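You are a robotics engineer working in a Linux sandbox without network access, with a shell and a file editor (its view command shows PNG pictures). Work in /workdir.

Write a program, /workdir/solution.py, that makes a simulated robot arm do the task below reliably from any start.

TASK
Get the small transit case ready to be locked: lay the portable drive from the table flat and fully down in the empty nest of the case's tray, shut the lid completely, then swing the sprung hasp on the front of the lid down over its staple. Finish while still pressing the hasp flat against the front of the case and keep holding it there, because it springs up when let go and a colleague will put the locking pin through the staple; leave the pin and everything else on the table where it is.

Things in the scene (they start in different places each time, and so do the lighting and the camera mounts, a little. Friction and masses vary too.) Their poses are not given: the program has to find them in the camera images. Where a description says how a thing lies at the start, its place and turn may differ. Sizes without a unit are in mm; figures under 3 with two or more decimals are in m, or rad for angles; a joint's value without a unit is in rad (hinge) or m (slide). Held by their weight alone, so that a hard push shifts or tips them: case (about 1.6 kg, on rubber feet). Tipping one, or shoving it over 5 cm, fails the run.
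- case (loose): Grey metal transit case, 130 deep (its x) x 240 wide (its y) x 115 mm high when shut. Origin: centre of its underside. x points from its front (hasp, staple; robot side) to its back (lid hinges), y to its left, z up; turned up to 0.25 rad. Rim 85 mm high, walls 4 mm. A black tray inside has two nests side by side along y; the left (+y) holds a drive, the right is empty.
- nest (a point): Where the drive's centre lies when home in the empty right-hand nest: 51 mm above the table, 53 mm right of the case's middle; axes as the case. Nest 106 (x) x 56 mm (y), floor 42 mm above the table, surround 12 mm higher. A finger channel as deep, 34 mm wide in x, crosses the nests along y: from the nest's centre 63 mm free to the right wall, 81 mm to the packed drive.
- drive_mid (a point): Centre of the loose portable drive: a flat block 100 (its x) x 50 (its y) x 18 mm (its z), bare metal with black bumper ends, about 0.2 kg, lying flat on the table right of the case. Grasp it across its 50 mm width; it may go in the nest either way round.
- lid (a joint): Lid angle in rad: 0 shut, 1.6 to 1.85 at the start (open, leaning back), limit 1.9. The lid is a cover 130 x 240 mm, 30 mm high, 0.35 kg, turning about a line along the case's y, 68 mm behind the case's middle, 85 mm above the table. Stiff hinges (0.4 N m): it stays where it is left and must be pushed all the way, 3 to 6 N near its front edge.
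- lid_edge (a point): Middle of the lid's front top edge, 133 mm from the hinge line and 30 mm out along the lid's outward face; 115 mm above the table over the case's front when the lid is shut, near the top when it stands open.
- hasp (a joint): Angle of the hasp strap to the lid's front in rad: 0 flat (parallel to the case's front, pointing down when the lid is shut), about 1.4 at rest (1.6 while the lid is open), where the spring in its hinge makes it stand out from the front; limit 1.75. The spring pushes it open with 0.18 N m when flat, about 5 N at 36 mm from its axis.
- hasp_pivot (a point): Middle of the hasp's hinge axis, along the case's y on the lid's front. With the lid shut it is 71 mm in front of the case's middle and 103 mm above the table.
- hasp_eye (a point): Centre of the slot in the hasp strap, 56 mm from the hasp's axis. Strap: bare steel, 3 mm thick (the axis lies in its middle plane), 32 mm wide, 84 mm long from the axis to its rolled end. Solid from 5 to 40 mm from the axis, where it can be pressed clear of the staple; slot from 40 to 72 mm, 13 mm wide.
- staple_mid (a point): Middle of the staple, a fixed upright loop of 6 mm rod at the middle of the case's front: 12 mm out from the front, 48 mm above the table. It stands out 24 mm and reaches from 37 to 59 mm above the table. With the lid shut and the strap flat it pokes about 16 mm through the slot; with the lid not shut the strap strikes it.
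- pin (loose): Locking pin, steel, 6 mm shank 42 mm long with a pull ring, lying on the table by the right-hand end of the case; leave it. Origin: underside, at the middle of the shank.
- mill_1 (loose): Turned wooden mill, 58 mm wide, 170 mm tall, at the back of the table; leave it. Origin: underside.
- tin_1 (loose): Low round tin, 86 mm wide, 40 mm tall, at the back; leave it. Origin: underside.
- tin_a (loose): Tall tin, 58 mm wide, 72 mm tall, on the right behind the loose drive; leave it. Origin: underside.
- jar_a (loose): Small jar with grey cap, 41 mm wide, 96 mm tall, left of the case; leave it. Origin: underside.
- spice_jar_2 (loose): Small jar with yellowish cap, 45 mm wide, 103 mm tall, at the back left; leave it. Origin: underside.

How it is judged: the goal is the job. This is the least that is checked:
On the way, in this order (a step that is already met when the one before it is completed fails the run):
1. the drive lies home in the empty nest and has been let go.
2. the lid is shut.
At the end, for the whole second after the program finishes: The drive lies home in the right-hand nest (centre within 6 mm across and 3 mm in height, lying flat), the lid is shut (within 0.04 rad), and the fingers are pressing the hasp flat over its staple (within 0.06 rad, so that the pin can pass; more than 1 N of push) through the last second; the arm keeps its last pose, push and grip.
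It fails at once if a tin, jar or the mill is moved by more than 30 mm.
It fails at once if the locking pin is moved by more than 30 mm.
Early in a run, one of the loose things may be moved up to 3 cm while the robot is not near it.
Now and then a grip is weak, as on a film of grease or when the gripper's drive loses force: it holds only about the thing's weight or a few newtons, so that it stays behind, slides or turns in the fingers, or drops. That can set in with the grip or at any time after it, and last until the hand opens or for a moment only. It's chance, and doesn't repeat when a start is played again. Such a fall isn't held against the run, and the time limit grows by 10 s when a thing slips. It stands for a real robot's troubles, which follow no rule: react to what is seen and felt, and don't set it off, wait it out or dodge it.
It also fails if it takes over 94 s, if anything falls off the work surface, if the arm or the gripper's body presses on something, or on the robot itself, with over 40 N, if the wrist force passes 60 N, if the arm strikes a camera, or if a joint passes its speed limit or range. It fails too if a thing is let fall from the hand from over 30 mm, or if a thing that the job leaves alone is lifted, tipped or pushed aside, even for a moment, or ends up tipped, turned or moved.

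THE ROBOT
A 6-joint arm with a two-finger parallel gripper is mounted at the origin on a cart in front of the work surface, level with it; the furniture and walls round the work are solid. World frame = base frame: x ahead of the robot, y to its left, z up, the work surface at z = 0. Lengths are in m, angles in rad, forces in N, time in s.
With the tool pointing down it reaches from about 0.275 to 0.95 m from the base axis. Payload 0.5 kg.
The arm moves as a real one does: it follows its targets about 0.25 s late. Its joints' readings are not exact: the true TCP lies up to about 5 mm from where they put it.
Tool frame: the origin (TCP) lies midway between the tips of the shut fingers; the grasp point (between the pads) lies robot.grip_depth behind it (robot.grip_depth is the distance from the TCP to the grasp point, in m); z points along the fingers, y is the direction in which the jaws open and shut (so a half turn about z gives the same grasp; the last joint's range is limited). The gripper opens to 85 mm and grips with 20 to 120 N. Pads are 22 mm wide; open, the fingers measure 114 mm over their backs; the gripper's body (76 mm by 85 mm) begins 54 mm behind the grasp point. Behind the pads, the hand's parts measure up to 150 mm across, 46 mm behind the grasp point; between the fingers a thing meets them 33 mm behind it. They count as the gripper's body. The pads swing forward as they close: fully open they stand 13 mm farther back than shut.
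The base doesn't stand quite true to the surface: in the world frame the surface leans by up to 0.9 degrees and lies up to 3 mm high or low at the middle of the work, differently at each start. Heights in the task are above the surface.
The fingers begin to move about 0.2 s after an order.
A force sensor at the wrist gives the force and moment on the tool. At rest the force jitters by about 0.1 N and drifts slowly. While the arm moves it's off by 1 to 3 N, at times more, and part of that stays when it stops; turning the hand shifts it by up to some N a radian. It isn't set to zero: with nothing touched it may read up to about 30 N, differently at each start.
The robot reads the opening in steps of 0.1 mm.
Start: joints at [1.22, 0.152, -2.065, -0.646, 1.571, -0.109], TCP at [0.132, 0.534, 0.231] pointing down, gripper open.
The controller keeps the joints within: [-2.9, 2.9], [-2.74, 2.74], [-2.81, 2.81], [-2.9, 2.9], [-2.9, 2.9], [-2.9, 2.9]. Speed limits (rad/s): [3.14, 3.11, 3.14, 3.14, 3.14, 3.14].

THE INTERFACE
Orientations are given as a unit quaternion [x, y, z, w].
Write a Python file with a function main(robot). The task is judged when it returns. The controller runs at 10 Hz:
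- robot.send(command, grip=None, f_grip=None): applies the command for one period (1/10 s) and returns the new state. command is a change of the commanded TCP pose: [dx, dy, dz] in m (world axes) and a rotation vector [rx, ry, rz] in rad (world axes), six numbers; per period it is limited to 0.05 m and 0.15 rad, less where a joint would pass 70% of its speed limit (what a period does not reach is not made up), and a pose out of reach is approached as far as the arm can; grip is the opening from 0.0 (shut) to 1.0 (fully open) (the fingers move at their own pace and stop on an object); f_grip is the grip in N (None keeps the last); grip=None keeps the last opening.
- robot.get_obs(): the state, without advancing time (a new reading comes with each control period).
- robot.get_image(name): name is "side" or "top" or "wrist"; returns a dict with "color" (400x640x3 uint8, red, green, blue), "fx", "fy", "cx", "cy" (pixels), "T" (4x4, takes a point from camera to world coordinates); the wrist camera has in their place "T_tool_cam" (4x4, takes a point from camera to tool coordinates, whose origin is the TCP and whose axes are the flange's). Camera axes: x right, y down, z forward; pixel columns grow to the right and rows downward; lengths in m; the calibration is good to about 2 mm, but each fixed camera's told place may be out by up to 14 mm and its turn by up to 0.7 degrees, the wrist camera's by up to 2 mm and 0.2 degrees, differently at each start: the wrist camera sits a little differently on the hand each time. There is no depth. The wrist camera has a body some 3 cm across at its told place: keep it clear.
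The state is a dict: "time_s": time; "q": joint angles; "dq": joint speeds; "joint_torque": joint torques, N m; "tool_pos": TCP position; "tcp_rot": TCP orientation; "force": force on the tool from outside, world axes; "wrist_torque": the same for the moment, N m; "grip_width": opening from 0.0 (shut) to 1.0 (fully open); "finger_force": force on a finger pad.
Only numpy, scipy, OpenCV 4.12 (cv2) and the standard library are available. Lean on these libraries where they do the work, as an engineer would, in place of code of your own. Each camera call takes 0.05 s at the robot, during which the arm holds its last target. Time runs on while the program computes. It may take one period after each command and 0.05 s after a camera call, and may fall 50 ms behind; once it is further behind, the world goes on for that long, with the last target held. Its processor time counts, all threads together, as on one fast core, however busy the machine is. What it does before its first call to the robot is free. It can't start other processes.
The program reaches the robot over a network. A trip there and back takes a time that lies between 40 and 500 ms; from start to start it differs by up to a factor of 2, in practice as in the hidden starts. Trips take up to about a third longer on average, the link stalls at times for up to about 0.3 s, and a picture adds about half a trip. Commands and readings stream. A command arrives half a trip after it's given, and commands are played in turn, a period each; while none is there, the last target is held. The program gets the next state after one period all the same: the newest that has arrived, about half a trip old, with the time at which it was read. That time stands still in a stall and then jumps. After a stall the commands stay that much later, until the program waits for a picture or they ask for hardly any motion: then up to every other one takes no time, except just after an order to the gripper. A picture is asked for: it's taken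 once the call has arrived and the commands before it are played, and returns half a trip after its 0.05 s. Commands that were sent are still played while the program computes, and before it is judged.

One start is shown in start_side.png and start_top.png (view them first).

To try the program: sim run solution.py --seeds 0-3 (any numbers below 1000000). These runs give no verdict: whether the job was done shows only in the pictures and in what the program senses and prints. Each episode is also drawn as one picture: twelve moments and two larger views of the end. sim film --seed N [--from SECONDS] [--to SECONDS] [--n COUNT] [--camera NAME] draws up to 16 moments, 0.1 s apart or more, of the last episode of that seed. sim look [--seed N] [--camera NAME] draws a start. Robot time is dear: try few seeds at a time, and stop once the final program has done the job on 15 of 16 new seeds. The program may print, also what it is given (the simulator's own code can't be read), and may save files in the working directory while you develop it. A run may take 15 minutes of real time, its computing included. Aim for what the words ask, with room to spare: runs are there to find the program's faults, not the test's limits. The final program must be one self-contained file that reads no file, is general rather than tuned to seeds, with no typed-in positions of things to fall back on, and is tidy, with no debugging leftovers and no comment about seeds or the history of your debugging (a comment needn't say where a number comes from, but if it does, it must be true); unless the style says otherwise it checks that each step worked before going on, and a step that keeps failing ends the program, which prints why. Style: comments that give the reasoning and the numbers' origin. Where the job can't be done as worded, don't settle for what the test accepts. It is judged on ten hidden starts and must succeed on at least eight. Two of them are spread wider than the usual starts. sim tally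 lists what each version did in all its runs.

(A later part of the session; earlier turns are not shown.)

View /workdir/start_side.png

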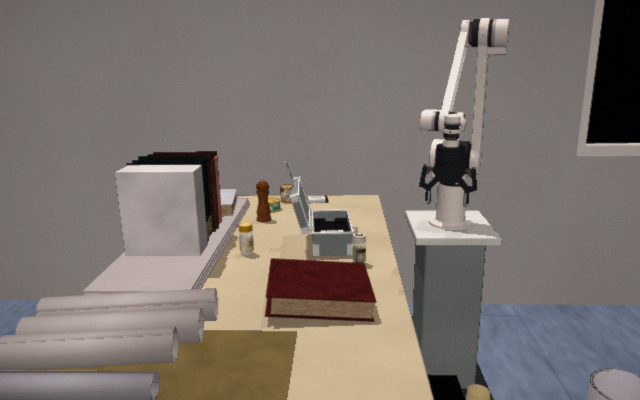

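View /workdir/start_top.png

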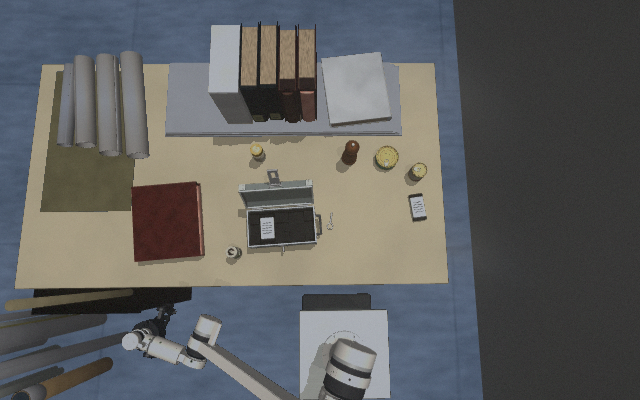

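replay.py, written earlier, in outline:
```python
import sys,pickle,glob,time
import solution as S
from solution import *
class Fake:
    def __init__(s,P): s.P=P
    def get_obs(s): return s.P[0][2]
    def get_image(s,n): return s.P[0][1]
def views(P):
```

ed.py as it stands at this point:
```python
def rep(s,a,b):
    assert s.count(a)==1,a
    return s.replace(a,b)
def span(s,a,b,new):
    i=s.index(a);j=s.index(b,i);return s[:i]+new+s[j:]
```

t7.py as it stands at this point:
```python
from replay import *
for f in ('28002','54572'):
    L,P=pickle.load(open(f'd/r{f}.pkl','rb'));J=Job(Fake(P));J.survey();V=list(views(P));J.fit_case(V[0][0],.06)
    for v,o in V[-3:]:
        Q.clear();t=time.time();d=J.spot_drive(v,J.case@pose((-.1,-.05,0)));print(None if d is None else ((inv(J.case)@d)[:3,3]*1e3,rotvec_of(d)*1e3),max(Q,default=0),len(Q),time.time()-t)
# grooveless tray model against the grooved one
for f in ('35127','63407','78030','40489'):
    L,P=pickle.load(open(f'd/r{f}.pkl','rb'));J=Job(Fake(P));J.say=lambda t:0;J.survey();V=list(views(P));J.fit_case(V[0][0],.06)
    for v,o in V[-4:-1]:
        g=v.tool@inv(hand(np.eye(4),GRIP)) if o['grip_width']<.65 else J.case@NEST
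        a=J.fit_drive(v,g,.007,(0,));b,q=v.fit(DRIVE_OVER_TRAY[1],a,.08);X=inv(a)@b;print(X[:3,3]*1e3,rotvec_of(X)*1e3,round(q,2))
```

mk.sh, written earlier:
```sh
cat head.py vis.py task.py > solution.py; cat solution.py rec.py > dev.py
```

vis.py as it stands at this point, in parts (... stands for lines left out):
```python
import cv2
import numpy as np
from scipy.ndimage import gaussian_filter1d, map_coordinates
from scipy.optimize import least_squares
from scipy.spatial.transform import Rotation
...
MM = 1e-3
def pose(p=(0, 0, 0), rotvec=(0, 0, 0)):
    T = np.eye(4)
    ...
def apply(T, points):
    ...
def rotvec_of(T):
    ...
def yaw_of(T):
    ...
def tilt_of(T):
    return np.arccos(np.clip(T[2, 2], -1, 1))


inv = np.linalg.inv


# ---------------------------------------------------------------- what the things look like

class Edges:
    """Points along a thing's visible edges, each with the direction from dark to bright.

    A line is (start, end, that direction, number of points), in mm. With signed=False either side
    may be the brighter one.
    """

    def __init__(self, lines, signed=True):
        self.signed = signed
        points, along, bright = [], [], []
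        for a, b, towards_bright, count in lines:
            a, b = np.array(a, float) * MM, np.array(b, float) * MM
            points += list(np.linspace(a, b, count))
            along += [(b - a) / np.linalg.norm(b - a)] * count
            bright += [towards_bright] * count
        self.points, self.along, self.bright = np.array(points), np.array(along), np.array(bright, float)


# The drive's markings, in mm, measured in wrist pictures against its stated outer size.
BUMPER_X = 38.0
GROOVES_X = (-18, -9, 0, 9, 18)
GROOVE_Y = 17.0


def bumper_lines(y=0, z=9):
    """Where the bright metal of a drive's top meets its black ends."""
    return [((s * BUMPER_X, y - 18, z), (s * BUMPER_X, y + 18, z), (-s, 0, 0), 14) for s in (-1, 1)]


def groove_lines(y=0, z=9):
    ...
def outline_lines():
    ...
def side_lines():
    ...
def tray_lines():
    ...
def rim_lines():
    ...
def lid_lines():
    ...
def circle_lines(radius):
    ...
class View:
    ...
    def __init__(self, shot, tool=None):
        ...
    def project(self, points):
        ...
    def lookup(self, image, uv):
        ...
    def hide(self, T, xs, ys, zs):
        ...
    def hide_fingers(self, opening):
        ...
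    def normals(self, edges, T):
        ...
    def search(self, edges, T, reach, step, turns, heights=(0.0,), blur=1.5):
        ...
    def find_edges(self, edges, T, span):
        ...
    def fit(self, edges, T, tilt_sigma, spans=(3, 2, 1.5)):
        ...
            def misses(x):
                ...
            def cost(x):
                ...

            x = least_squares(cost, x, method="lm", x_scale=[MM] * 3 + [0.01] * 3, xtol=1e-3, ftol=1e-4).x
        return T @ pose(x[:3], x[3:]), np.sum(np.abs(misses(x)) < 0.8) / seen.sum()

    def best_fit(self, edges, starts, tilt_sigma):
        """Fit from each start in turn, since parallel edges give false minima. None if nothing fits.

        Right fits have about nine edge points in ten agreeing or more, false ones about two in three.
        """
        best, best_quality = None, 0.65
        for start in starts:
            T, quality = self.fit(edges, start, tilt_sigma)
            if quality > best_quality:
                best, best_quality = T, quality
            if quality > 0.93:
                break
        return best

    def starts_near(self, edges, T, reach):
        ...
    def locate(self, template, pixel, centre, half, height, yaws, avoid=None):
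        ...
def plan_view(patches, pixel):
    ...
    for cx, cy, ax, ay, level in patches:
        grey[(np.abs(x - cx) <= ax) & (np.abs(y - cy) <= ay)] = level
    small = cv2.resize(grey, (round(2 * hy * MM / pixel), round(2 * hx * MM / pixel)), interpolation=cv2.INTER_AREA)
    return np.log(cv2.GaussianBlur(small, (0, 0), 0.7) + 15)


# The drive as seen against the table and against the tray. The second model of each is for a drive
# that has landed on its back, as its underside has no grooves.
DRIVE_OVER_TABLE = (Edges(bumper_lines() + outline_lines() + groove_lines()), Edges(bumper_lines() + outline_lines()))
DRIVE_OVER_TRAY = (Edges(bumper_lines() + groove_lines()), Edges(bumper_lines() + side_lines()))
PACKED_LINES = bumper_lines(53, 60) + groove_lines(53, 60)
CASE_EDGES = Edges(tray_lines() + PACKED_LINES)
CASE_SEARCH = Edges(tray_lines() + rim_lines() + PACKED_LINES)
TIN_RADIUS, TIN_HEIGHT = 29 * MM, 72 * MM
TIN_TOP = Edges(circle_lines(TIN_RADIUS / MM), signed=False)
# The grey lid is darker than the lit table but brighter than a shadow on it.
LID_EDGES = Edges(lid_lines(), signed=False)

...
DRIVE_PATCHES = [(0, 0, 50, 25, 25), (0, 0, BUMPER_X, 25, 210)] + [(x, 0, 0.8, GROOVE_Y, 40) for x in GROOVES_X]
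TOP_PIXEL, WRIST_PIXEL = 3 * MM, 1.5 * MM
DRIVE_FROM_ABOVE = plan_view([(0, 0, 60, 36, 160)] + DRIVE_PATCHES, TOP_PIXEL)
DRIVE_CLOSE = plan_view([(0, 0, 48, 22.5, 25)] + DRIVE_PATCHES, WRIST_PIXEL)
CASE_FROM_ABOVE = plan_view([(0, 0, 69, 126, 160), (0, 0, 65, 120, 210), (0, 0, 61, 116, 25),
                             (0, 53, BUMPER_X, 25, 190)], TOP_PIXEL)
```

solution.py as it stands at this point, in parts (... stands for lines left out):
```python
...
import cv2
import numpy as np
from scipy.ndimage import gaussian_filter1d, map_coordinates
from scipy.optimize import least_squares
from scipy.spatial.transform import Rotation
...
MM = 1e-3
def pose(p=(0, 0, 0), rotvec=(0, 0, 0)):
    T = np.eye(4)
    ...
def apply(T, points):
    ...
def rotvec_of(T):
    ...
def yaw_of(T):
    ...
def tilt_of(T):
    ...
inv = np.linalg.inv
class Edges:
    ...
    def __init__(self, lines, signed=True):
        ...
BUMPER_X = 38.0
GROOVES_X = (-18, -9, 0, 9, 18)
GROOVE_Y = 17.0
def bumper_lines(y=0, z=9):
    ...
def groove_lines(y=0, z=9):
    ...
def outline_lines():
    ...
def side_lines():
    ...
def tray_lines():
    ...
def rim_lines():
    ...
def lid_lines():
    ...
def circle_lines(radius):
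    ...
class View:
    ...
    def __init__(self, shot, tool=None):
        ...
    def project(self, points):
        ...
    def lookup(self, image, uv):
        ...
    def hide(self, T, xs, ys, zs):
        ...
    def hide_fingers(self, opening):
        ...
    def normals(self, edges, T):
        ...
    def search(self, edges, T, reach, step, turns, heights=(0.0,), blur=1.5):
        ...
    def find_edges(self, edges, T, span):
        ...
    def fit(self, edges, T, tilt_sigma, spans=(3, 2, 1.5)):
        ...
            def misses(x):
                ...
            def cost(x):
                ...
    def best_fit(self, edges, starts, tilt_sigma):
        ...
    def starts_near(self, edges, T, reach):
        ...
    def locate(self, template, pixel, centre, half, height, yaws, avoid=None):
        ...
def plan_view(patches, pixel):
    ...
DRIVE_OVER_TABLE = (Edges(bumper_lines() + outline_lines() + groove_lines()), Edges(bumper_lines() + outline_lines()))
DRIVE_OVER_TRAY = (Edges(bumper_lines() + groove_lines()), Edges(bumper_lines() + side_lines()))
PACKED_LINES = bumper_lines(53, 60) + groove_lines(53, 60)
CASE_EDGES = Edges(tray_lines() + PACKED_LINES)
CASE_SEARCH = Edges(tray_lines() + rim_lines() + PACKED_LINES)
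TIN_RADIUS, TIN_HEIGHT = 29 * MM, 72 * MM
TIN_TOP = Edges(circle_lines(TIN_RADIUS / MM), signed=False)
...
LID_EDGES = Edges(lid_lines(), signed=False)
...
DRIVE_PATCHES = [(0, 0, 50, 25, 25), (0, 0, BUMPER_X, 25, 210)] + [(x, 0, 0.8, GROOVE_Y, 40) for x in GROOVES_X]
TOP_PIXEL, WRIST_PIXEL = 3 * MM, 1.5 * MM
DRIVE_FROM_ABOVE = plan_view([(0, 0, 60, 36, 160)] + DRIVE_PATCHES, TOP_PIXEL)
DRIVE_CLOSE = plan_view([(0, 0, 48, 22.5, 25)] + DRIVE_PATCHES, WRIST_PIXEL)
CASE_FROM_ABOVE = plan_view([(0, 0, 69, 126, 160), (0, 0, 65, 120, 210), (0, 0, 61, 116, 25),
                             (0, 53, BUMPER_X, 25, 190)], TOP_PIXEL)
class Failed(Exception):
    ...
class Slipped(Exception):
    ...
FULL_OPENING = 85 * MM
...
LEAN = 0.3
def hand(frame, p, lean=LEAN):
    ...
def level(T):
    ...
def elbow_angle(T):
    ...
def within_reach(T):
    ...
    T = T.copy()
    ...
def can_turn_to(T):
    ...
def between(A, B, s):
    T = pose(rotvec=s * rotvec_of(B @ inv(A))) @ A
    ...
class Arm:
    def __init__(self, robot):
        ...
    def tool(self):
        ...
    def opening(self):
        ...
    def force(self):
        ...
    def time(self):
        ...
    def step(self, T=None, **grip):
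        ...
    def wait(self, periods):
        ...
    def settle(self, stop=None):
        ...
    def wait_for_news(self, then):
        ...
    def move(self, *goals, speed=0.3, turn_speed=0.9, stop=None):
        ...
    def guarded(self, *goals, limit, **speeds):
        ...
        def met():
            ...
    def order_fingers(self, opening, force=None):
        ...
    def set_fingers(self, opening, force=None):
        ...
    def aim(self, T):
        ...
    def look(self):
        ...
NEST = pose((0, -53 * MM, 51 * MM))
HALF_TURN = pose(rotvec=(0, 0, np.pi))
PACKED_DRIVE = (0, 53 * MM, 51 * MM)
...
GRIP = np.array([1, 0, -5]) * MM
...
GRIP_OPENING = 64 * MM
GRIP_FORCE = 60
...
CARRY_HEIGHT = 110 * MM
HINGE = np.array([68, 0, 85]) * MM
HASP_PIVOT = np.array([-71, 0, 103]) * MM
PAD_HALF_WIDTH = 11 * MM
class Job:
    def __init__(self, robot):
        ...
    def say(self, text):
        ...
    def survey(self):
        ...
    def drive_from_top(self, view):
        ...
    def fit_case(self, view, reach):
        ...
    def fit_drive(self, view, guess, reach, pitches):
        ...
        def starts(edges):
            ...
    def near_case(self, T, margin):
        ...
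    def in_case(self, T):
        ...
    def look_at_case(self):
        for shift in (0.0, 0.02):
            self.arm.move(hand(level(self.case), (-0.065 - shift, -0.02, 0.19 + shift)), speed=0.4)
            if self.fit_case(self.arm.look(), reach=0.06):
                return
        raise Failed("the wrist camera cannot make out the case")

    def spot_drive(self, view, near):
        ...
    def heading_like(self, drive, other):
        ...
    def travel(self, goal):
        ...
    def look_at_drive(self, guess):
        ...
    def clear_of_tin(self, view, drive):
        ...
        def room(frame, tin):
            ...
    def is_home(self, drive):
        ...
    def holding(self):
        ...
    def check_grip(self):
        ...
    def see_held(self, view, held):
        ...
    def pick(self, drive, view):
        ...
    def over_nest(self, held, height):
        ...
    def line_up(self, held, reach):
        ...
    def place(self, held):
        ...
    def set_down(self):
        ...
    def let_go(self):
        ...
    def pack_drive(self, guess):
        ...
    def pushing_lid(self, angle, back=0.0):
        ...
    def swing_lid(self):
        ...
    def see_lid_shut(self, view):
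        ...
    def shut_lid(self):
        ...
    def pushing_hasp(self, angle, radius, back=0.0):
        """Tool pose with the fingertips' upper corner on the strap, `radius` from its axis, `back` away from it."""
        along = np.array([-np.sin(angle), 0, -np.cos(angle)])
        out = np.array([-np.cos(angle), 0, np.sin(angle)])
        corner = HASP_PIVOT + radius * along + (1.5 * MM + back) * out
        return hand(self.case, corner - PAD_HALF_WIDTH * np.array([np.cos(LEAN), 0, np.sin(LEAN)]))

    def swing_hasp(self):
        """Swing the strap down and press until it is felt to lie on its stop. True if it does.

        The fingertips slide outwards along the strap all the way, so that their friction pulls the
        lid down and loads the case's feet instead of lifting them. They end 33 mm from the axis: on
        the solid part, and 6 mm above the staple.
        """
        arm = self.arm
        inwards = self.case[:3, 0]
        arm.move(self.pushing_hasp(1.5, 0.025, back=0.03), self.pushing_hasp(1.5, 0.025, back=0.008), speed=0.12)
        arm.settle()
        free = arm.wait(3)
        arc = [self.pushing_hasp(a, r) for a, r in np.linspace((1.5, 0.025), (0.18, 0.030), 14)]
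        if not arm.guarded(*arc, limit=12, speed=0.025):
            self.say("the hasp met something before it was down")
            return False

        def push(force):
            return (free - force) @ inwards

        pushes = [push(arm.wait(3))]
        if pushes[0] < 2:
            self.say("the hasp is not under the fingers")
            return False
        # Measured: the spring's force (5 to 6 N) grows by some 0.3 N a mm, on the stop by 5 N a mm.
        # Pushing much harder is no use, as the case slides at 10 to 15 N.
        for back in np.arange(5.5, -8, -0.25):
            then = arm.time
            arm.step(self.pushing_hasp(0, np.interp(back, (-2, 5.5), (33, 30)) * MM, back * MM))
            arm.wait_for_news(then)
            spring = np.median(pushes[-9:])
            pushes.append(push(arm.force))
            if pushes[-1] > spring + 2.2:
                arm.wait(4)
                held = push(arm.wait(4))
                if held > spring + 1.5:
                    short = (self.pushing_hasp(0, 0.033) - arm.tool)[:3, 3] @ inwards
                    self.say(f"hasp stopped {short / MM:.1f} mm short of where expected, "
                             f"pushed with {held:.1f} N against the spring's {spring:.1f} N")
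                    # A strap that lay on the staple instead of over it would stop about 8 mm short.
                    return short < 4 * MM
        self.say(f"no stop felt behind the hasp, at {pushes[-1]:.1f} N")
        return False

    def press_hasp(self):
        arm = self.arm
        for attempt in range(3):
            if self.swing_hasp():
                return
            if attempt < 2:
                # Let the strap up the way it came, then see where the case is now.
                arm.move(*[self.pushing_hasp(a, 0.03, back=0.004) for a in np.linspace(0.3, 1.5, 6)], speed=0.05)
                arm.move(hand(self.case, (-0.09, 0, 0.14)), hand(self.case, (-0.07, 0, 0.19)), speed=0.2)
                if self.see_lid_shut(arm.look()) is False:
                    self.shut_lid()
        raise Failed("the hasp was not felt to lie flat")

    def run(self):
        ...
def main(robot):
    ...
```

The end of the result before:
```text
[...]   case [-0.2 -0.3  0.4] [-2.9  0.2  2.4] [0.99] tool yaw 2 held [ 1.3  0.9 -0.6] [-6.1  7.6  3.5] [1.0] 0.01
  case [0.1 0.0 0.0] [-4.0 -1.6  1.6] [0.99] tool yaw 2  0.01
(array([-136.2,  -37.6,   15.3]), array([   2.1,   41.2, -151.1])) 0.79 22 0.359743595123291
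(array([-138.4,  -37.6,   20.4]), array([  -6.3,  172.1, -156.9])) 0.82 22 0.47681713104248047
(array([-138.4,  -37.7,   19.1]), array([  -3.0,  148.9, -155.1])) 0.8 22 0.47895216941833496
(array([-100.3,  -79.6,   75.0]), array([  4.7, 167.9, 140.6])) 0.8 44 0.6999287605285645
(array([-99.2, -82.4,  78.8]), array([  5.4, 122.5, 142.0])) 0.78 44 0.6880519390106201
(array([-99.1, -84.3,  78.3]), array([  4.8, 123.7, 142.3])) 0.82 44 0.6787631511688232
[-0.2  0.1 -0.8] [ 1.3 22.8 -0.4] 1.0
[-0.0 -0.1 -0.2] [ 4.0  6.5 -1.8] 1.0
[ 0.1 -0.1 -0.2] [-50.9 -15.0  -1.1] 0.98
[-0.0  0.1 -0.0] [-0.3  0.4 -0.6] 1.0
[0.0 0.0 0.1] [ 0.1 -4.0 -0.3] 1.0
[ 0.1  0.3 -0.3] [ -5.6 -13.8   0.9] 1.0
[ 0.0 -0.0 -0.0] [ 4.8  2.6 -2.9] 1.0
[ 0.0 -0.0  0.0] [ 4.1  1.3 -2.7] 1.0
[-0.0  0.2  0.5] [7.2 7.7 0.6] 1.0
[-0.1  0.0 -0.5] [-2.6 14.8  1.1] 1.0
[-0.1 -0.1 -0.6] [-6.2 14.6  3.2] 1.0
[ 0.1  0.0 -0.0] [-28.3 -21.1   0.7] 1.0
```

```bash
cd /workdir; cat > t8.py <<'E'
from replay import *
L,P=pickle.load(open(f'd/r28002.pkl','rb'));J=Job(Fake(P));J.survey();V=list(views(P));J.fit_case(V[0][0],.06)
v=V[-1][0];near=J.case@pose((-.1,-.05,0));ims=[]
for top in (.018,.066,.09):
    T,s=v.locate(DRIVE_CLOSE,WRIST_PIXEL,near[:2,3],.11,J.case[2,3]+top,np.arange(-1.55,1.6,.1));print(s,(inv(J.case)@T)[:3,3]*1e3,yaw_of(T))
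d=J.spot_drive(v,near);print(Q)
im=cv2.resize(P[-2][1]['color'][:,:,::-1],None,fx=6,fy=6,interpolation=0)
for u in v.project(apply(d,DRIVE_OVER_TABLE[1].points)):cv2.circle(im,tuple((u*6+3).astype(int)),2,(0,0,255),-1)
cv2.imwrite('m.png',im[750:1650,1500:2100])
E
python3 t8.py
```

View /workdir/m.png

```text
0.931986927986145 [-137.8  -37.6   17.7] -0.14999999999999877
0.8273811340332031 [-122.0   28.6   65.9] 0.15000000000000147
0.8131135702133179 [-127.9   36.7   89.9] 0.25000000000000155
[0.51, 0.82, 0.81, 0.81, 0.8, 0.35, 0.35, 0.35, 0.38, 0.37, 0.38, 0.38, 0.22, 0.12, 0.31, 0.31, 0.73, 0.75, 0.75, 0.8, 0.78, 0.78, 0.78, 0.47, 0.27, 0.63, 0.63]
```

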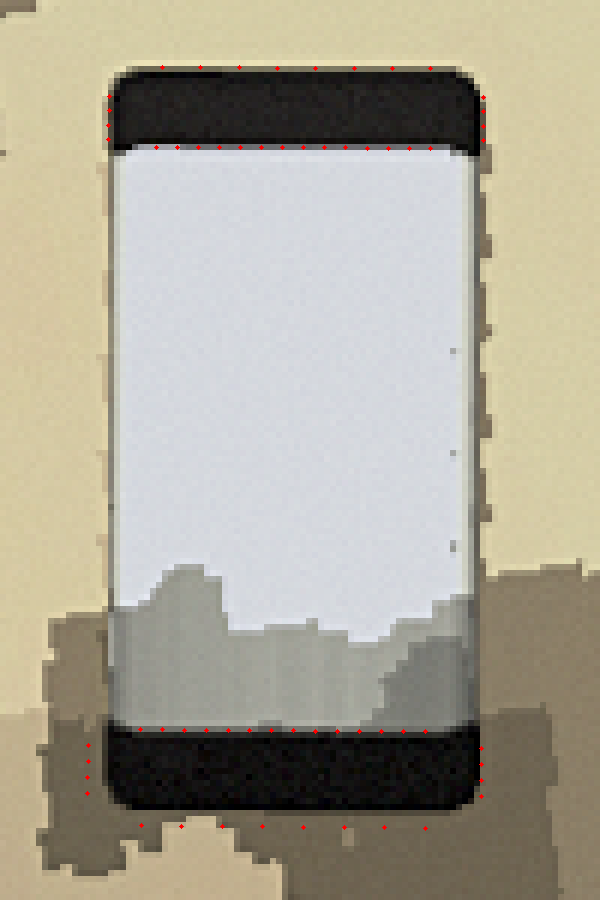

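```bash
cd /workdir; cat > t8.py <<'E'
from replay import *
L,P=pickle.load(open(f'd/r28002.pkl','rb'));J=Job(Fake(P));J.survey();V=list(views(P));J.fit_case(V[0][0],.06)
for k,near in ((-1,J.case@pose((-.1,-.05,0))),(-2,J.case@pose((-.1,-.05,0))),(1,J.survey()),(2,J.survey())):
  v=V[k][0];J.fit_case(V[0][0],.06)
  T,s=v.locate(DRIVE_CLOSE,WRIST_PIXEL,near[:2,3],.11,J.case[2,3]+.018,np.arange(-1.55,1.6,.1));T=T@pose((0,0,-.009))
  T,q=v.fit(Edges(outline_lines()*2),T,.003,(2,1.5,1.5));print((inv(J.case)@T)[:3,3]*1e3,q)
  for l in bumper_lines():
    E=Edges([l]);uv0,_=v.normals(E,T);uv,n,seen,f=v.find_edges(E,T,2.5);print('  ',np.median(((uv-uv0)*n).sum(1)[f]).round(2))
E
python3 t8.py
```

```text
[-137.9  -37.7   10.8] 1.0
   -1.0
   -1.0
[-137.9  -37.7   10.6] 1.0
   -0.87
   -1.25
[ -70.8 -341.8   10.0] 0.96875
   0.25
   0.0
[ -69.9 -340.3   10.5] 1.0
   0.5
   0.0
```

```bash
cd /workdir; python3 - <<'E'
from ed import *
s=open('vis.py').read()
s=rep(s,"BUMPER_X = 38.0\n","BUMPER_X = 38.0\nUNDERSIDE_BUMPER_X = 39.0\n")
s=rep(s,"def bumper_lines(y=0, z=9):","def bumper_lines(y=0, z=9, x=BUMPER_X):")
s=rep(s,"[((s * BUMPER_X, y - 18, z), (s * BUMPER_X, y + 18, z)","[((s * x, y - 18, z), (s * x, y + 18, z)")
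s=span(s,"DRIVE_OVER_TABLE =","PACKED_LINES",'''UNDERSIDE = bumper_lines(x=UNDERSIDE_BUMPER_X)
DRIVE_OVER_TABLE = (Edges(bumper_lines() + groove_lines() + outline_lines()), Edges(UNDERSIDE + outline_lines(), needed=0.88))
DRIVE_OVER_TRAY = (Edges(bumper_lines() + groove_lines()), Edges(UNDERSIDE + side_lines(), needed=0.88))
''')
s=rep(s,"its underside has no grooves.","its underside has no grooves; so few edges must agree more fully.")
s=rep(s,"signed=True):\n        self.signed = signed","signed=True, needed=0.65):\n        self.signed, self.needed = signed, needed")
s=rep(s,"    may be the brighter one.\n","    may be the brighter one. A fit counts if more than the share `needed` of the visible points agree.\n")
s=rep(s,"None, 0.65","None, edges.needed")
s=rep(s,"Right fits have about nine edge points in ten agreeing or more, false ones about two in three.","In trials, right fits mostly had over nine edge points in ten agreeing, false ones two in three or fewer.")
open('vis.py','w').write(s)
s=open('task.py').read()
s=rep(s,"(-0.065 - shift, -0.02, 0.19 + shift)","(-0.05 - shift, -0.02, 0.19 + shift)")
open('task.py','w').write(s)
E
sh mk.sh; python3 t7.py | head -6
inj(){ (cat dev.py; echo "DROP=lambda p: $2") > inj.py; sim run inj.py --seeds $1; }
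inj 8 "p[1]>-.125 and p[2]>.08"
(cat dev.py; cat <<'E'
def once(name):
    f=getattr(Job,name);n=[0]
    def g(s):
        n[0]+=1
        if n[0]==1 and name=='swing_lid':
            pl=s.pushing_lid;s.pushing_lid=lambda a,back=0.0:pl(max(a,.6),back);r=f(s);del s.pushing_lid;return False
        return f(s) and n[0]>1
    setattr(Job,name,g)
once('swing_lid');once('swing_hasp')
E
) > inj.py; sim run inj.py --seeds 31
```

```text
None 0.81 66 0.8803164958953857
(array([-137.7,  -37.7,   10.5]), array([  10.9,   26.9, -150.9])) 0.95 12 0.2855720520019531
(array([-137.8,  -37.6,   10.2]), array([  15.6,    5.7, -152.5])) 1.0 12 0.27788829803466797
None 0.79 66 0.9012546539306641
None 0.8 66 0.9003925323486328
None 0.8 66 0.8824729919433594
seed 8: ran (38.58 s, 0.73 s of it while the program computed)
  peaks (forces smoothed over 0.04 s; joint_speed as a share of its limit): {'wrist_N': 18.84, 'joint_speed': 0.29}
  printed:
     10.5 s  drive in hand: [ 0.5  1.6 -0.7] mm, turn [ 0. -0. -0.] rad
    inject 12.2333
     13.0 s  trying again: the drive has left the fingers
     16.3 s  drive from home: [2.  0.9 0.7] mm, tilt 0.016 rad
     27.2 s  lid stopped -1.4 mm above shut
     29.1 s  lid's front seen -0.8 mm above shut; case shifted 0.5, -0.2 mm, 0.001 rad
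     37.2 s  hasp stopped -0.2 mm short of where expected, pushed with 13.0 N against the spring's 6.0 N
     37.2 s  holding the hasp flat for the pin
    d/r28002.pkl
seed 8 drawn, picture: /workdir/pics/film_21_8.png
1 run
seed 31: ran (68.93 s, 1.69 s of it while the program computed)
  peaks (forces smoothed over 0.04 s; joint_speed as a share of its limit): {'wrist_N': 23.35, 'joint_speed': 0.42}
  printed:
     12.0 s  drive in hand: [-0.2 -0.5 -0.3] mm, turn [ 0.   -0.03 -0.01] rad
     15.2 s  drive in hand: [-0.4 -0.6 -0.6] mm, turn [-0.01 -0.02 -0.  ] rad
     17.4 s  drive in hand: [-0.4 -0.4 -0.6] mm, turn [ 0.01 -0.02 -0.  ] rad
     20.3 s  drive set down 0.2 mm above home
     23.2 s  drive from home: [ 1.  -0.3  0.3] mm, tilt 0.033 rad
     33.0 s  no lid felt under the fingers
     46.4 s  lid stopped -2.4 mm above shut
     48.3 s  lid's front seen -1.1 mm above shut; case shifted -1.5, -0.6 mm, -0.016 rad
     56.3 s  hasp stopped 0.9 mm short of where expected, pushed with 15.7 N against the spring's 6.5 N
     59.4 s  lid's front seen -1.3 mm above shut; case shifted -0.1, -0.1 mm, -0.001 rad
     67.5 s  hasp stopped 0.9 mm short of where expected, pushed with 15.5 N against the spring's 6.8 N
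     67.5 s  holding the hasp flat for the pin
    d/r67210.pkl
seed 31 drawn, picture: /workdir/pics/film_22_31.png
1 run
```

```bash
cd /workdir; inj(){ (cat dev.py; echo "DROP=lambda p: $2") > inj.py; sim run inj.py --seeds $1; }
inj 8 "p[1]>-.15 and p[2]>.08"
```

```bash
cd /workdir; sed -n '/^# -* the job/,$p' solution.py; awk 'length>120{print NR": "length}' solution.py
```

```text
seed 8: ran (38.48 s, 0.72 s of it while the program computed)
  peaks (forces smoothed over 0.04 s; joint_speed as a share of its limit): {'wrist_N': 18.34, 'joint_speed': 0.29}
  printed:
     10.5 s  drive in hand: [ 0.5  1.6 -0.9] mm, turn [ 0.01  0.   -0.  ] rad
    inject 12.225
     13.0 s  trying again: the drive has left the fingers
     16.3 s  drive from home: [2.1 1.1 0.7] mm, tilt 0.015 rad
     27.1 s  lid stopped -1.4 mm above shut
     28.9 s  lid's front seen -0.8 mm above shut; case shifted 0.4, -0.2 mm, 0.001 rad
     37.1 s  hasp stopped -0.3 mm short of where expected, pushed with 12.7 N against the spring's 6.1 N
     37.1 s  holding the hasp flat for the pin
    d/r28002.pkl
seed 8 drawn, picture: /workdir/pics/film_23_8.png
1 run
```

```text
# ---------------------------------------------------------------- the job

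NEST = pose((0, -53 * MM, 51 * MM))
HALF_TURN = pose(rotvec=(0, 0, np.pi))
PACKED_DRIVE = (0, 53 * MM, 51 * MM)
# TCP in the drive's frame when gripping. On a 50 mm thing the pads end 3 mm short of the TCP and the
# lean dips their corner 3 mm, so they stay 4 mm above the drive's underside and cover its centre.
GRIP = np.array([1, 0, -5]) * MM
# 7 mm of play on each side of the drive, and narrow enough for the finger channel.
GRIP_OPENING = 64 * MM
GRIP_FORCE = 60
# Drive centre when carried: its underside is 16 mm above the rim.
CARRY_HEIGHT = 110 * MM

HINGE = np.array([68, 0, 85]) * MM
HASP_PIVOT = np.array([-71, 0, 103]) * MM
PAD_HALF_WIDTH = 11 * MM


class Job:
    def __init__(self, robot):
        self.robot = robot
        self.arm = Arm(robot)
        self.case = None

    def say(self, text):
        print(f"{self.arm.time:5.1f} s  {text}")

    # ------------------------------------------------------------ finding things

    def survey(self):
        """Rough places of the case and the drive from the top camera (good to 2 or 3 cm)."""
        view = View(self.robot.get_image("top"))
        # The square searched covers what the arm can reach ahead of it.
        self.case, score = view.locate(CASE_FROM_ABOVE, TOP_PIXEL, (0.55, 0), 0.42, 0.075, np.arange(-0.4, 0.41, 0.05))
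        if score < 0.5:
            raise Failed("the top camera does not show the open case")
        self.case[2, 3] = 0
        return self.drive_from_top(view)

    def drive_from_top(self, view):
        drive, score = view.locate(DRIVE_FROM_ABOVE, TOP_PIXEL, apply(self.case, (0, -0.25, 0)), 0.4, 0.018,
                                   np.arange(-1.55, 1.6, 0.1), avoid=apply(self.case, PACKED_DRIVE))
        if score < 0.5:
            raise Failed("the top camera does not show the loose drive")
        return self.heading_like(drive @ pose((0, 0, -9 * MM)), self.case)

    def fit_case(self, view, reach):
        """Update the case's pose from a wrist picture; it may be `reach` away from the last estimate."""
        T = view.best_fit(CASE_EDGES, view.starts_near(CASE_SEARCH, level(self.case), reach), tilt_sigma=0.004)
        if T is not None:
            self.case = T
        return T is not None

    def fit_drive(self, view, guess, reach, pitches):
        """The drive's pose near `guess`, or None."""
        def starts(edges):
            yield guess
            for pitch in pitches:
                yield from view.search(edges, guess @ pose(rotvec=(0, pitch, 0)), reach, MM, np.linspace(-0.06, 0.06, 5),
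                                       np.arange(-12, 13, 3) * MM, blur=1.0)[:2]

        for edges in DRIVE_OVER_TRAY if self.in_case(guess) else DRIVE_OVER_TABLE:
            drive = view.best_fit(edges, starts(edges), tilt_sigma=0.08)
            if drive is not None:
                return drive
        return None

    def near_case(self, T, margin):
        """Whether T lies over the case or within `margin` of it."""
        x, y, _ = apply(inv(self.case), T[:3, 3])
        return abs(x) < 0.065 + margin and abs(y) < 0.12 + margin

    def in_case(self, T):
        return self.near_case(T, 0)

    def look_at_case(self):
        for shift in (0.0, 0.02):
            self.arm.move(hand(level(self.case), (-0.05 - shift, -0.02, 0.19 + shift)), speed=0.4)
            if self.fit_case(self.arm.look(), reach=0.06):
                return
        raise Failed("the wrist camera cannot make out the case")

    def spot_drive(self, view, near):
        """The drive's pose in a wrist picture, on the table or in the case, or None."""
        floor = self.case[2, 3]
        # Heights of its top: on the table, in or on the tray, across the rim.
        tops = (0.018, 0.066, 0.09) if self.near_case(near, 0.1) else (0.018,)
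        finds = [view.locate(DRIVE_CLOSE, WRIST_PIXEL, near[:2, 3], 0.11, floor + top, np.arange(-1.55, 1.6, 0.1),
                             avoid=apply(self.case, PACKED_DRIVE)) for top in tops]
        for T, score in sorted(finds, key=lambda find: -find[1]):
            if score > 0.4:
                T = self.fit_drive(view, T @ pose((0, 0, -9 * MM)), 4 * MM, (0, 0.2, -0.2, 0.45, -0.45))
                if T is not None and np.linalg.norm(T[:3, 3] - apply(self.case, PACKED_DRIVE)) > 0.012:
                    return T
        return None

    def heading_like(self, drive, other):
        """Of the drive's two equal frames, the one that points more like `other`, if the hand can turn that far."""
        frames = sorted((drive, drive @ HALF_TURN), key=lambda frame: -frame[:3, 0] @ other[:3, 0])
        return frames[0] if can_turn_to(frames[0]) else frames[1]

    def travel(self, goal):
        """Go to a pose over the table or the case, above the rim and well in front of the open lid."""
        here, there = apply(inv(self.case), [self.arm.target[:3, 3], goal[:3, 3]])
        way = []
        if (here[1] > -0.13) != (there[1] > -0.13):
            way.append(hand(level(self.case), (-0.05, -0.17, max(here[2], there[2], 0.12))))
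        elif abs(yaw_of(goal) - yaw_of(self.arm.target)) > 2.5:
            # A half turn must go by way of straight ahead, or the last joint meets its stop.
            way.append(hand(level(self.case), (here + there) / 2))
        self.arm.move(*way, goal, speed=0.35)

    def look_at_drive(self, guess):
        """Measure the drive from above; returns its pose and the picture. If it is not near `guess`, ask the top camera."""
        for attempt in range(3):
            if attempt:
                self.say("drive not seen from the wrist; clearing the top camera's view")
                self.travel(hand(level(self.case), (-0.14, 0.1, 0.2)))
                self.arm.settle()
                guess = self.drive_from_top(View(self.robot.get_image("top")))
            if self.near_case(guess, 0.05):
                self.travel(hand(level(self.case), (-0.055, -0.06, 0.16)))
                view = self.arm.look()
                self.fit_case(view, reach=0.012)
            else:
                self.travel(hand(level(guess), (-0.035, 0, 0.11)))
                view = self.arm.look()
            drive = self.spot_drive(view, guess)
            if drive is not None:
                return self.heading_like(drive, self.case if self.near_case(drive, 0.1) else view.tool), view
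        raise Failed("the drive is not seen lying anywhere; it may be standing on an edge")

    def clear_of_tin(self, view, drive):
        """The drive's frame to grip in, turned round if that keeps the hand further from the tall tin, and the room left.

        Opened for the drive, the knuckles stand 66 mm out from the middle and reach below the tin's top.
        The lean puts them to one side of the drive's centre, from 2 to 36 mm.
        """
        def room(frame, tin):
            x, y, _ = apply(inv(level(frame)), tin)
            return np.hypot(max(x + 0.002, -0.036 - x, 0), max(abs(y) - 0.066, 0)) - TIN_RADIUS

        for side in (-1, 1):
            beside = level(drive) @ pose((0, side * 0.095, TIN_HEIGHT - 9 * MM))
            tin = view.search(TIN_TOP, beside, 0.05, 2 * MM, (0,), blur=1.2)[0]
            if view.fit(TIN_TOP, tin, tilt_sigma=0.002)[1] > 0.5 and room(drive, tin[:3, 3]) < 0.015:
                frames = [frame for frame in (drive, drive @ HALF_TURN) if can_turn_to(frame)]
                best = max(frames, key=lambda frame: room(frame, tin[:3, 3]))
                self.say(f"tall tin beside the drive: {room(best, tin[:3, 3]) / MM:.0f} mm of room")
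                return best, room(best, tin[:3, 3])
        return drive, np.inf

    def is_home(self, drive):
        """Within the nest's 3 mm of play and down: on the surround it would be 6 mm or more up, and tilted."""
        off = inv(self.case @ NEST) @ drive
        x, y, z = np.abs(off[:3, 3])
        self.say(f"drive from home: {np.round(off[:3, 3] / MM, 1)} mm, tilt {tilt_of(off):.3f} rad")
        return x < 4.5 * MM and y < 4.5 * MM and z < 4 * MM and tilt_of(off) < 0.1

    # ------------------------------------------------------------ the drive

    def holding(self):
        # The pads give a little, so the 50 mm drive reads as 48.
        return self.arm.opening > 44 * MM

    def check_grip(self):
        if not self.holding():
            raise Slipped("the drive has left the fingers")

    def see_held(self, view, held):
        """The drive's pose in the tool frame, provided it is still properly between the pads."""
        drive = self.fit_drive(view, view.tool @ held, 7 * MM, (0, 0.15, -0.15))
        if drive is None:
            raise Slipped("the drive is not where it was in the hand")
        off = hand(np.eye(4), GRIP) @ inv(view.tool) @ drive
        self.say(f"drive in hand: {np.round(off[:3, 3] / MM, 1)} mm, turn {np.round(rotvec_of(off), 3)} rad")
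        # A larger shift along the drive would take the camera too near the lid; a larger tilt, a corner too near the rim.
        if abs(off[0, 3]) > 10 * MM or off[2, 3] < -10 * MM or tilt_of(off) > 0.22:
            raise Slipped("the drive has moved in the fingers")
        return inv(view.tool) @ drive

    def pick(self, drive, view):
        """Grip the drive and lift it a little. Returns its pose in the tool frame."""
        arm = self.arm
        drive, room = self.clear_of_tin(view, drive)
        frame = level(drive)
        grip = hand(frame, GRIP)
        above, speed = pose((0, 0, 0.035)) @ grip, 0.04
        if room < 0.015 or self.near_case(drive, 0.05) or abs(yaw_of(frame) - yaw_of(arm.target)) > 0.5:
            # Line up above the rim and the tins first.
            high = grip.copy()
            high[2, 3] = max(self.case[2, 3] + 0.095, grip[2, 3] + 0.02)
            self.travel(high)
            above = high if self.in_case(drive) else above
        if room < 0.015 or self.near_case(drive, 0.05):
            # Tight quarters: 4 mm of play a side, and slow enough for the force guard to stop in time.
            arm.order_fingers(58 * MM)
            speed = 0.015
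        if not arm.guarded(above, limit=10, speed=3 * speed):
            raise Slipped("the hand met something above the drive")
        if not arm.guarded(arm.aim(grip), limit=6, speed=speed) and arm.contact[2, 3] - grip[2, 3] > 8 * MM:
            raise Slipped("the fingers met something beside the drive")
        arm.set_fingers(0, GRIP_FORCE)
        self.check_grip()
        held = inv(arm.tool) @ drive
        arm.watch = self.check_grip
        # A weak grip shows here, before the drive is high enough to fall far.
        arm.move(pose((0, 0, 0.018)) @ arm.target, speed=0.08)
        view = arm.look()
        if arm.obs["finger_force"] < GRIP_FORCE / 2 or arm.opening > 53 * MM:
            raise Slipped(f"poor grip: {arm.obs['finger_force']:.0f} N at {arm.opening / MM:.0f} mm")
        return self.see_held(view, held)

    def over_nest(self, held, height):
        """Tool pose that holds the drive `height` above home.

        A drive that has pitched in the fingers is left so, as the hand has no room to lean much
        otherwise; it levels itself on the nest's floor.
        """
        T = hand(self.case @ NEST, (0, 0, height))
        T = pose(rotvec=(0, 0, yaw_of(self.case) - yaw_of(T @ held))) @ T
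        T[:3, 3] += apply(self.case @ NEST, (0, 0, height)) - (T @ held)[:3, 3]
        return T

    def line_up(self, held, reach):
        """See drive and case in one picture, so that errors of the arm and the camera mount cancel."""
        view = self.arm.look()
        held = self.see_held(view, held)
        view.hide(view.tool @ held, (-53, 53), (-28, 28), (-9, 9))
        if not self.fit_case(view, reach):
            self.say("case not made out; keeping its last pose")
        return held

    def place(self, held):
        arm = self.arm
        above = self.over_nest(held, CARRY_HEIGHT - NEST[2, 3])
        lifted = arm.target.copy()
        lifted[2, 3] = above[2, 3]
        way = [lifted]
        x, y, _ = apply(inv(self.case @ NEST), lifted[:3, 3])
        # Go round the front of the case: a drive that falls there misses the pin and can be gripped
        # again, which it could not be beside the case.
        if y < -0.1 and x > -0.14:
            way.append(pose(self.case[:3, :3] @ (-0.14, min(max(y, -0.19), -0.1), 0)) @ above)
        if not self.near_case(lifted, 0.05) or y < -0.1:
            way.append(pose(self.case[:3, :3] @ (-0.13, 0, 0)) @ above)
        arm.move(*way, above, speed=0.3)
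        held = self.line_up(held, reach=0.04)
        # Second look with the drive's underside 8 mm above the surround.
        if not arm.guarded(arm.aim(self.over_nest(held, 0.05)), self.over_nest(held, 0.02), limit=8, speed=0.06):
            raise Slipped("the drive met something on the way into the case")
        for attempt in range(3):
            held = self.line_up(held, reach=0.004)
            goal = arm.aim(self.over_nest(held, 0))
            arm.move(pose((0, 0, 0.016)) @ goal, speed=0.04)
            arm.guarded(pose((0, 0, -3 * MM)) @ goal, limit=4, speed=0.012)
            height = (inv(self.case @ NEST) @ arm.tool @ held)[2, 3]
            self.say(f"drive set down {height / MM:.1f} mm above home")
            # Caught on the surround it would stop 12 mm up.
            if height < 7 * MM:
                return
            arm.move(self.over_nest(held, 0.02), speed=0.05)
        raise Slipped("the drive will not go into the nest")

    def set_down(self):
        """Lower a badly held drive until it rests on something, so that it is not dropped."""
        arm = self.arm
        if self.holding() and arm.settle() and self.holding():
            low = arm.target.copy()
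            low[2, 3] = min(low[2, 3], self.case[2, 3] + 6 * MM)
            arm.guarded(low, limit=4, speed=0.018)

    def let_go(self):
        arm = self.arm
        arm.watch = None
        if not self.holding():
            # The fingers have shut above the drive; opened there, they might sweep it aside.
            arm.move(pose((0, 0, 0.02)) @ arm.target, speed=0.1)
        # Open only a little until the fingers are out from between whatever stands round them.
        arm.set_fingers(max(59 * MM, arm.opening + 3 * MM))
        up = arm.target.copy()
        up[2, 3] = max(up[2, 3], self.case[2, 3] + 0.115)
        arm.move(up, speed=0.15)
        arm.order_fingers(GRIP_OPENING)

    def pack_drive(self, guess):
        arm = self.arm
        for attempt in range(5):
            drive, view = self.look_at_drive(guess)
            if self.in_case(drive) and self.is_home(drive):
                return
            if attempt == 4:
                break
            try:
                self.place(self.pick(drive, view))
                guess = self.case @ NEST
            except Slipped as why:
                self.say(f"trying again: {why}")
                arm.watch = None
                guess = level(arm.tool)
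                guess[2, 3] = self.case[2, 3] + 9 * MM
                self.set_down()
            self.let_go()
        raise Failed("the drive is not home after four tries")

    # ------------------------------------------------------------ the lid

    def pushing_lid(self, angle, back=0.0):
        """Tool pose with the shut fingers on the lid's outer face, 16 mm past its edge, `back` away from it.

        The hand works 92 mm right of the middle, so that its knuckles (64 mm out) pass the hasp
        (16 mm out). The fingertips stay above 188 mm behind the lid, which clears the 170 mm mill.
        """
        lean = 0.2
        along = np.array([-np.cos(angle), 0, np.sin(angle)])
        out = np.array([np.sin(angle), 0, np.cos(angle)])
        edge = HINGE + 0.133 * along + (0.030 + back) * out + (0, -0.092, 0)
        # While the lid stands steeper than the fingers, their side meets its edge; later their corner meets its face.
        slope = min(angle, np.pi / 2 - lean)
        corner = edge - 0.016 * np.array([-np.cos(slope), 0, np.sin(slope)])
        return hand(self.case, corner + PAD_HALF_WIDTH * np.array([np.cos(lean), 0, np.sin(lean)]), lean)

    def swing_lid(self):
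        """Push the lid round from its widest angle; the fingers pick it up wherever it stands."""
        arm = self.arm
        behind = pose(self.case[:3, 0] * 0.012) @ self.pushing_lid(1.85)
        # Over the top of the lid (221 mm at most), a little further from the hasp.
        over = pose(self.case[:3, :3] @ (0, -0.015, 0.055)) @ behind
        front = pose(self.case[:3, 0] * -0.17) @ over
        arm.move(front, over, speed=0.25)
        arm.settle()
        if not arm.guarded(behind, limit=7, speed=0.06):
            self.say("the fingers met something behind the lid")
            return False
        # The hinges take up to 6 N; twice that means something is in the way.
        arc = [self.pushing_lid(angle) for angle in np.linspace(1.85, 0.035, 24)]
        if arm.guarded(*arc, limit=13, speed=0.07) and arm.guarded(self.pushing_lid(0, back=-0.009), limit=5, speed=0.005):
            self.say("no lid felt under the fingers")
            return False
        gap = (inv(self.case) @ arm.contact)[2, 3] - (inv(self.case) @ self.pushing_lid(0))[2, 3]
        self.say(f"lid stopped {gap / MM:.1f} mm above shut")
        return gap < 4 * MM

    def see_lid_shut(self, view):
        """Fit the lid's top. Updates the case's place, as pushing may have shifted it; None if it is not seen."""
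        T = view.best_fit(LID_EDGES, view.starts_near(LID_EDGES, self.case, 0.03), tilt_sigma=0.01)
        if T is None:
            return None
        x, y, z = apply(inv(self.case) @ T, (0, 0, 0.115))
        front = apply(inv(self.case) @ T, (-0.065, 0, 0.115))[2] - 0.115
        turn = yaw_of(inv(self.case) @ T)
        self.say(f"lid's front seen {front / MM:.1f} mm above shut; case shifted {x / MM:.1f}, {y / MM:.1f} mm, {turn:.3f} rad")
        self.case = self.case @ pose((x, y, 0), (0, 0, turn))
        # 0.04 rad would be 5 mm at the front.
        return front < 4.5 * MM

    def shut_lid(self):
        arm = self.arm
        arm.order_fingers(0, GRIP_FORCE)
        for attempt in range(3):
            felt_shut = self.swing_lid()
            up = arm.target.copy()
            up[2, 3] = self.case[2, 3] + (0.15 if felt_shut else 0.25)
            arm.move(up, hand(self.case, (-0.07, 0, 0.19) if felt_shut else (-0.10, -0.10, 0.25)), speed=0.2)
            view = arm.look()
            seen_shut = self.see_lid_shut(view)
            if seen_shut or (felt_shut and seen_shut is None):
                return
            self.fit_case(view, reach=0.04)
        raise Failed("the lid does not shut")

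    # ------------------------------------------------------------ the hasp

    def pushing_hasp(self, angle, radius, back=0.0):
        """Tool pose with the fingertips' upper corner on the strap, `radius` from its axis, `back` away from it."""
        along = np.array([-np.sin(angle), 0, -np.cos(angle)])
        out = np.array([-np.cos(angle), 0, np.sin(angle)])
        corner = HASP_PIVOT + radius * along + (1.5 * MM + back) * out
        return hand(self.case, corner - PAD_HALF_WIDTH * np.array([np.cos(LEAN), 0, np.sin(LEAN)]))

    def swing_hasp(self):
        """Swing the strap down and press until it is felt to lie on its stop. True if it does.

        The fingertips slide outwards along the strap all the way, so that their friction pulls the
        lid down and loads the case's feet instead of lifting them. They end 33 mm from the axis: on
        the solid part, and 6 mm above the staple.
        """
        arm = self.arm
        inwards = self.case[:3, 0]
        arm.move(self.pushing_hasp(1.5, 0.025, back=0.03), self.pushing_hasp(1.5, 0.025, back=0.008), speed=0.12)
        arm.settle()
        free = arm.wait(3)
        arc = [self.pushing_hasp(a, r) for a, r in np.linspace((1.5, 0.025), (0.18, 0.030), 14)]
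        if not arm.guarded(*arc, limit=12, speed=0.025):
            self.say("the hasp met something before it was down")
            return False

        def push(force):
            return (free - force) @ inwards

        pushes = [push(arm.wait(3))]
        if pushes[0] < 2:
            self.say("the hasp is not under the fingers")
            return False
        # Measured: the spring's force (5 to 6 N) grows by some 0.3 N a mm, on the stop by 5 N a mm.
        # Pushing much harder is no use, as the case slides at 10 to 15 N.
        for back in np.arange(5.5, -8, -0.25):
            then = arm.time
            arm.step(self.pushing_hasp(0, np.interp(back, (-2, 5.5), (33, 30)) * MM, back * MM))
            arm.wait_for_news(then)
            spring = np.median(pushes[-9:])
            pushes.append(push(arm.force))
            if pushes[-1] > spring + 2.2:
                arm.wait(4)
                held = push(arm.wait(4))
                if held > spring + 1.5:
                    short = (self.pushing_hasp(0, 0.033) - arm.tool)[:3, 3] @ inwards
                    self.say(f"hasp stopped {short / MM:.1f} mm short of where expected, "
                             f"pushed with {held:.1f} N against the spring's {spring:.1f} N")
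                    # A strap that lay on the staple instead of over it would stop about 8 mm short.
                    return short < 4 * MM
        self.say(f"no stop felt behind the hasp, at {pushes[-1]:.1f} N")
        return False

    def press_hasp(self):
        arm = self.arm
        for attempt in range(3):
            if self.swing_hasp():
                return
            if attempt < 2:
                # Let the strap up the way it came, then see where the case is now.
                arm.move(*[self.pushing_hasp(a, 0.03, back=0.004) for a in np.linspace(0.3, 1.5, 6)], speed=0.05)
                arm.move(hand(self.case, (-0.09, 0, 0.14)), hand(self.case, (-0.07, 0, 0.19)), speed=0.2)
                if self.see_lid_shut(arm.look()) is False:
                    self.shut_lid()
        raise Failed("the hasp was not felt to lie flat")

    def run(self):
        arm = self.arm
        drive = self.survey()
        arm.order_fingers(GRIP_OPENING, GRIP_FORCE)
        self.look_at_case()
        self.pack_drive(drive)
        self.shut_lid()
        self.press_hasp()
        self.say("holding the hasp flat for the pin")


def main(robot):
    job = Job(robot)
    try:
        job.run()
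    except Failed as why:
        job.say(f"giving up: {why}")
270: 122
311: 126
454: 122
576: 121
631: 124
651: 122
694: 122
854: 123
869: 128
```

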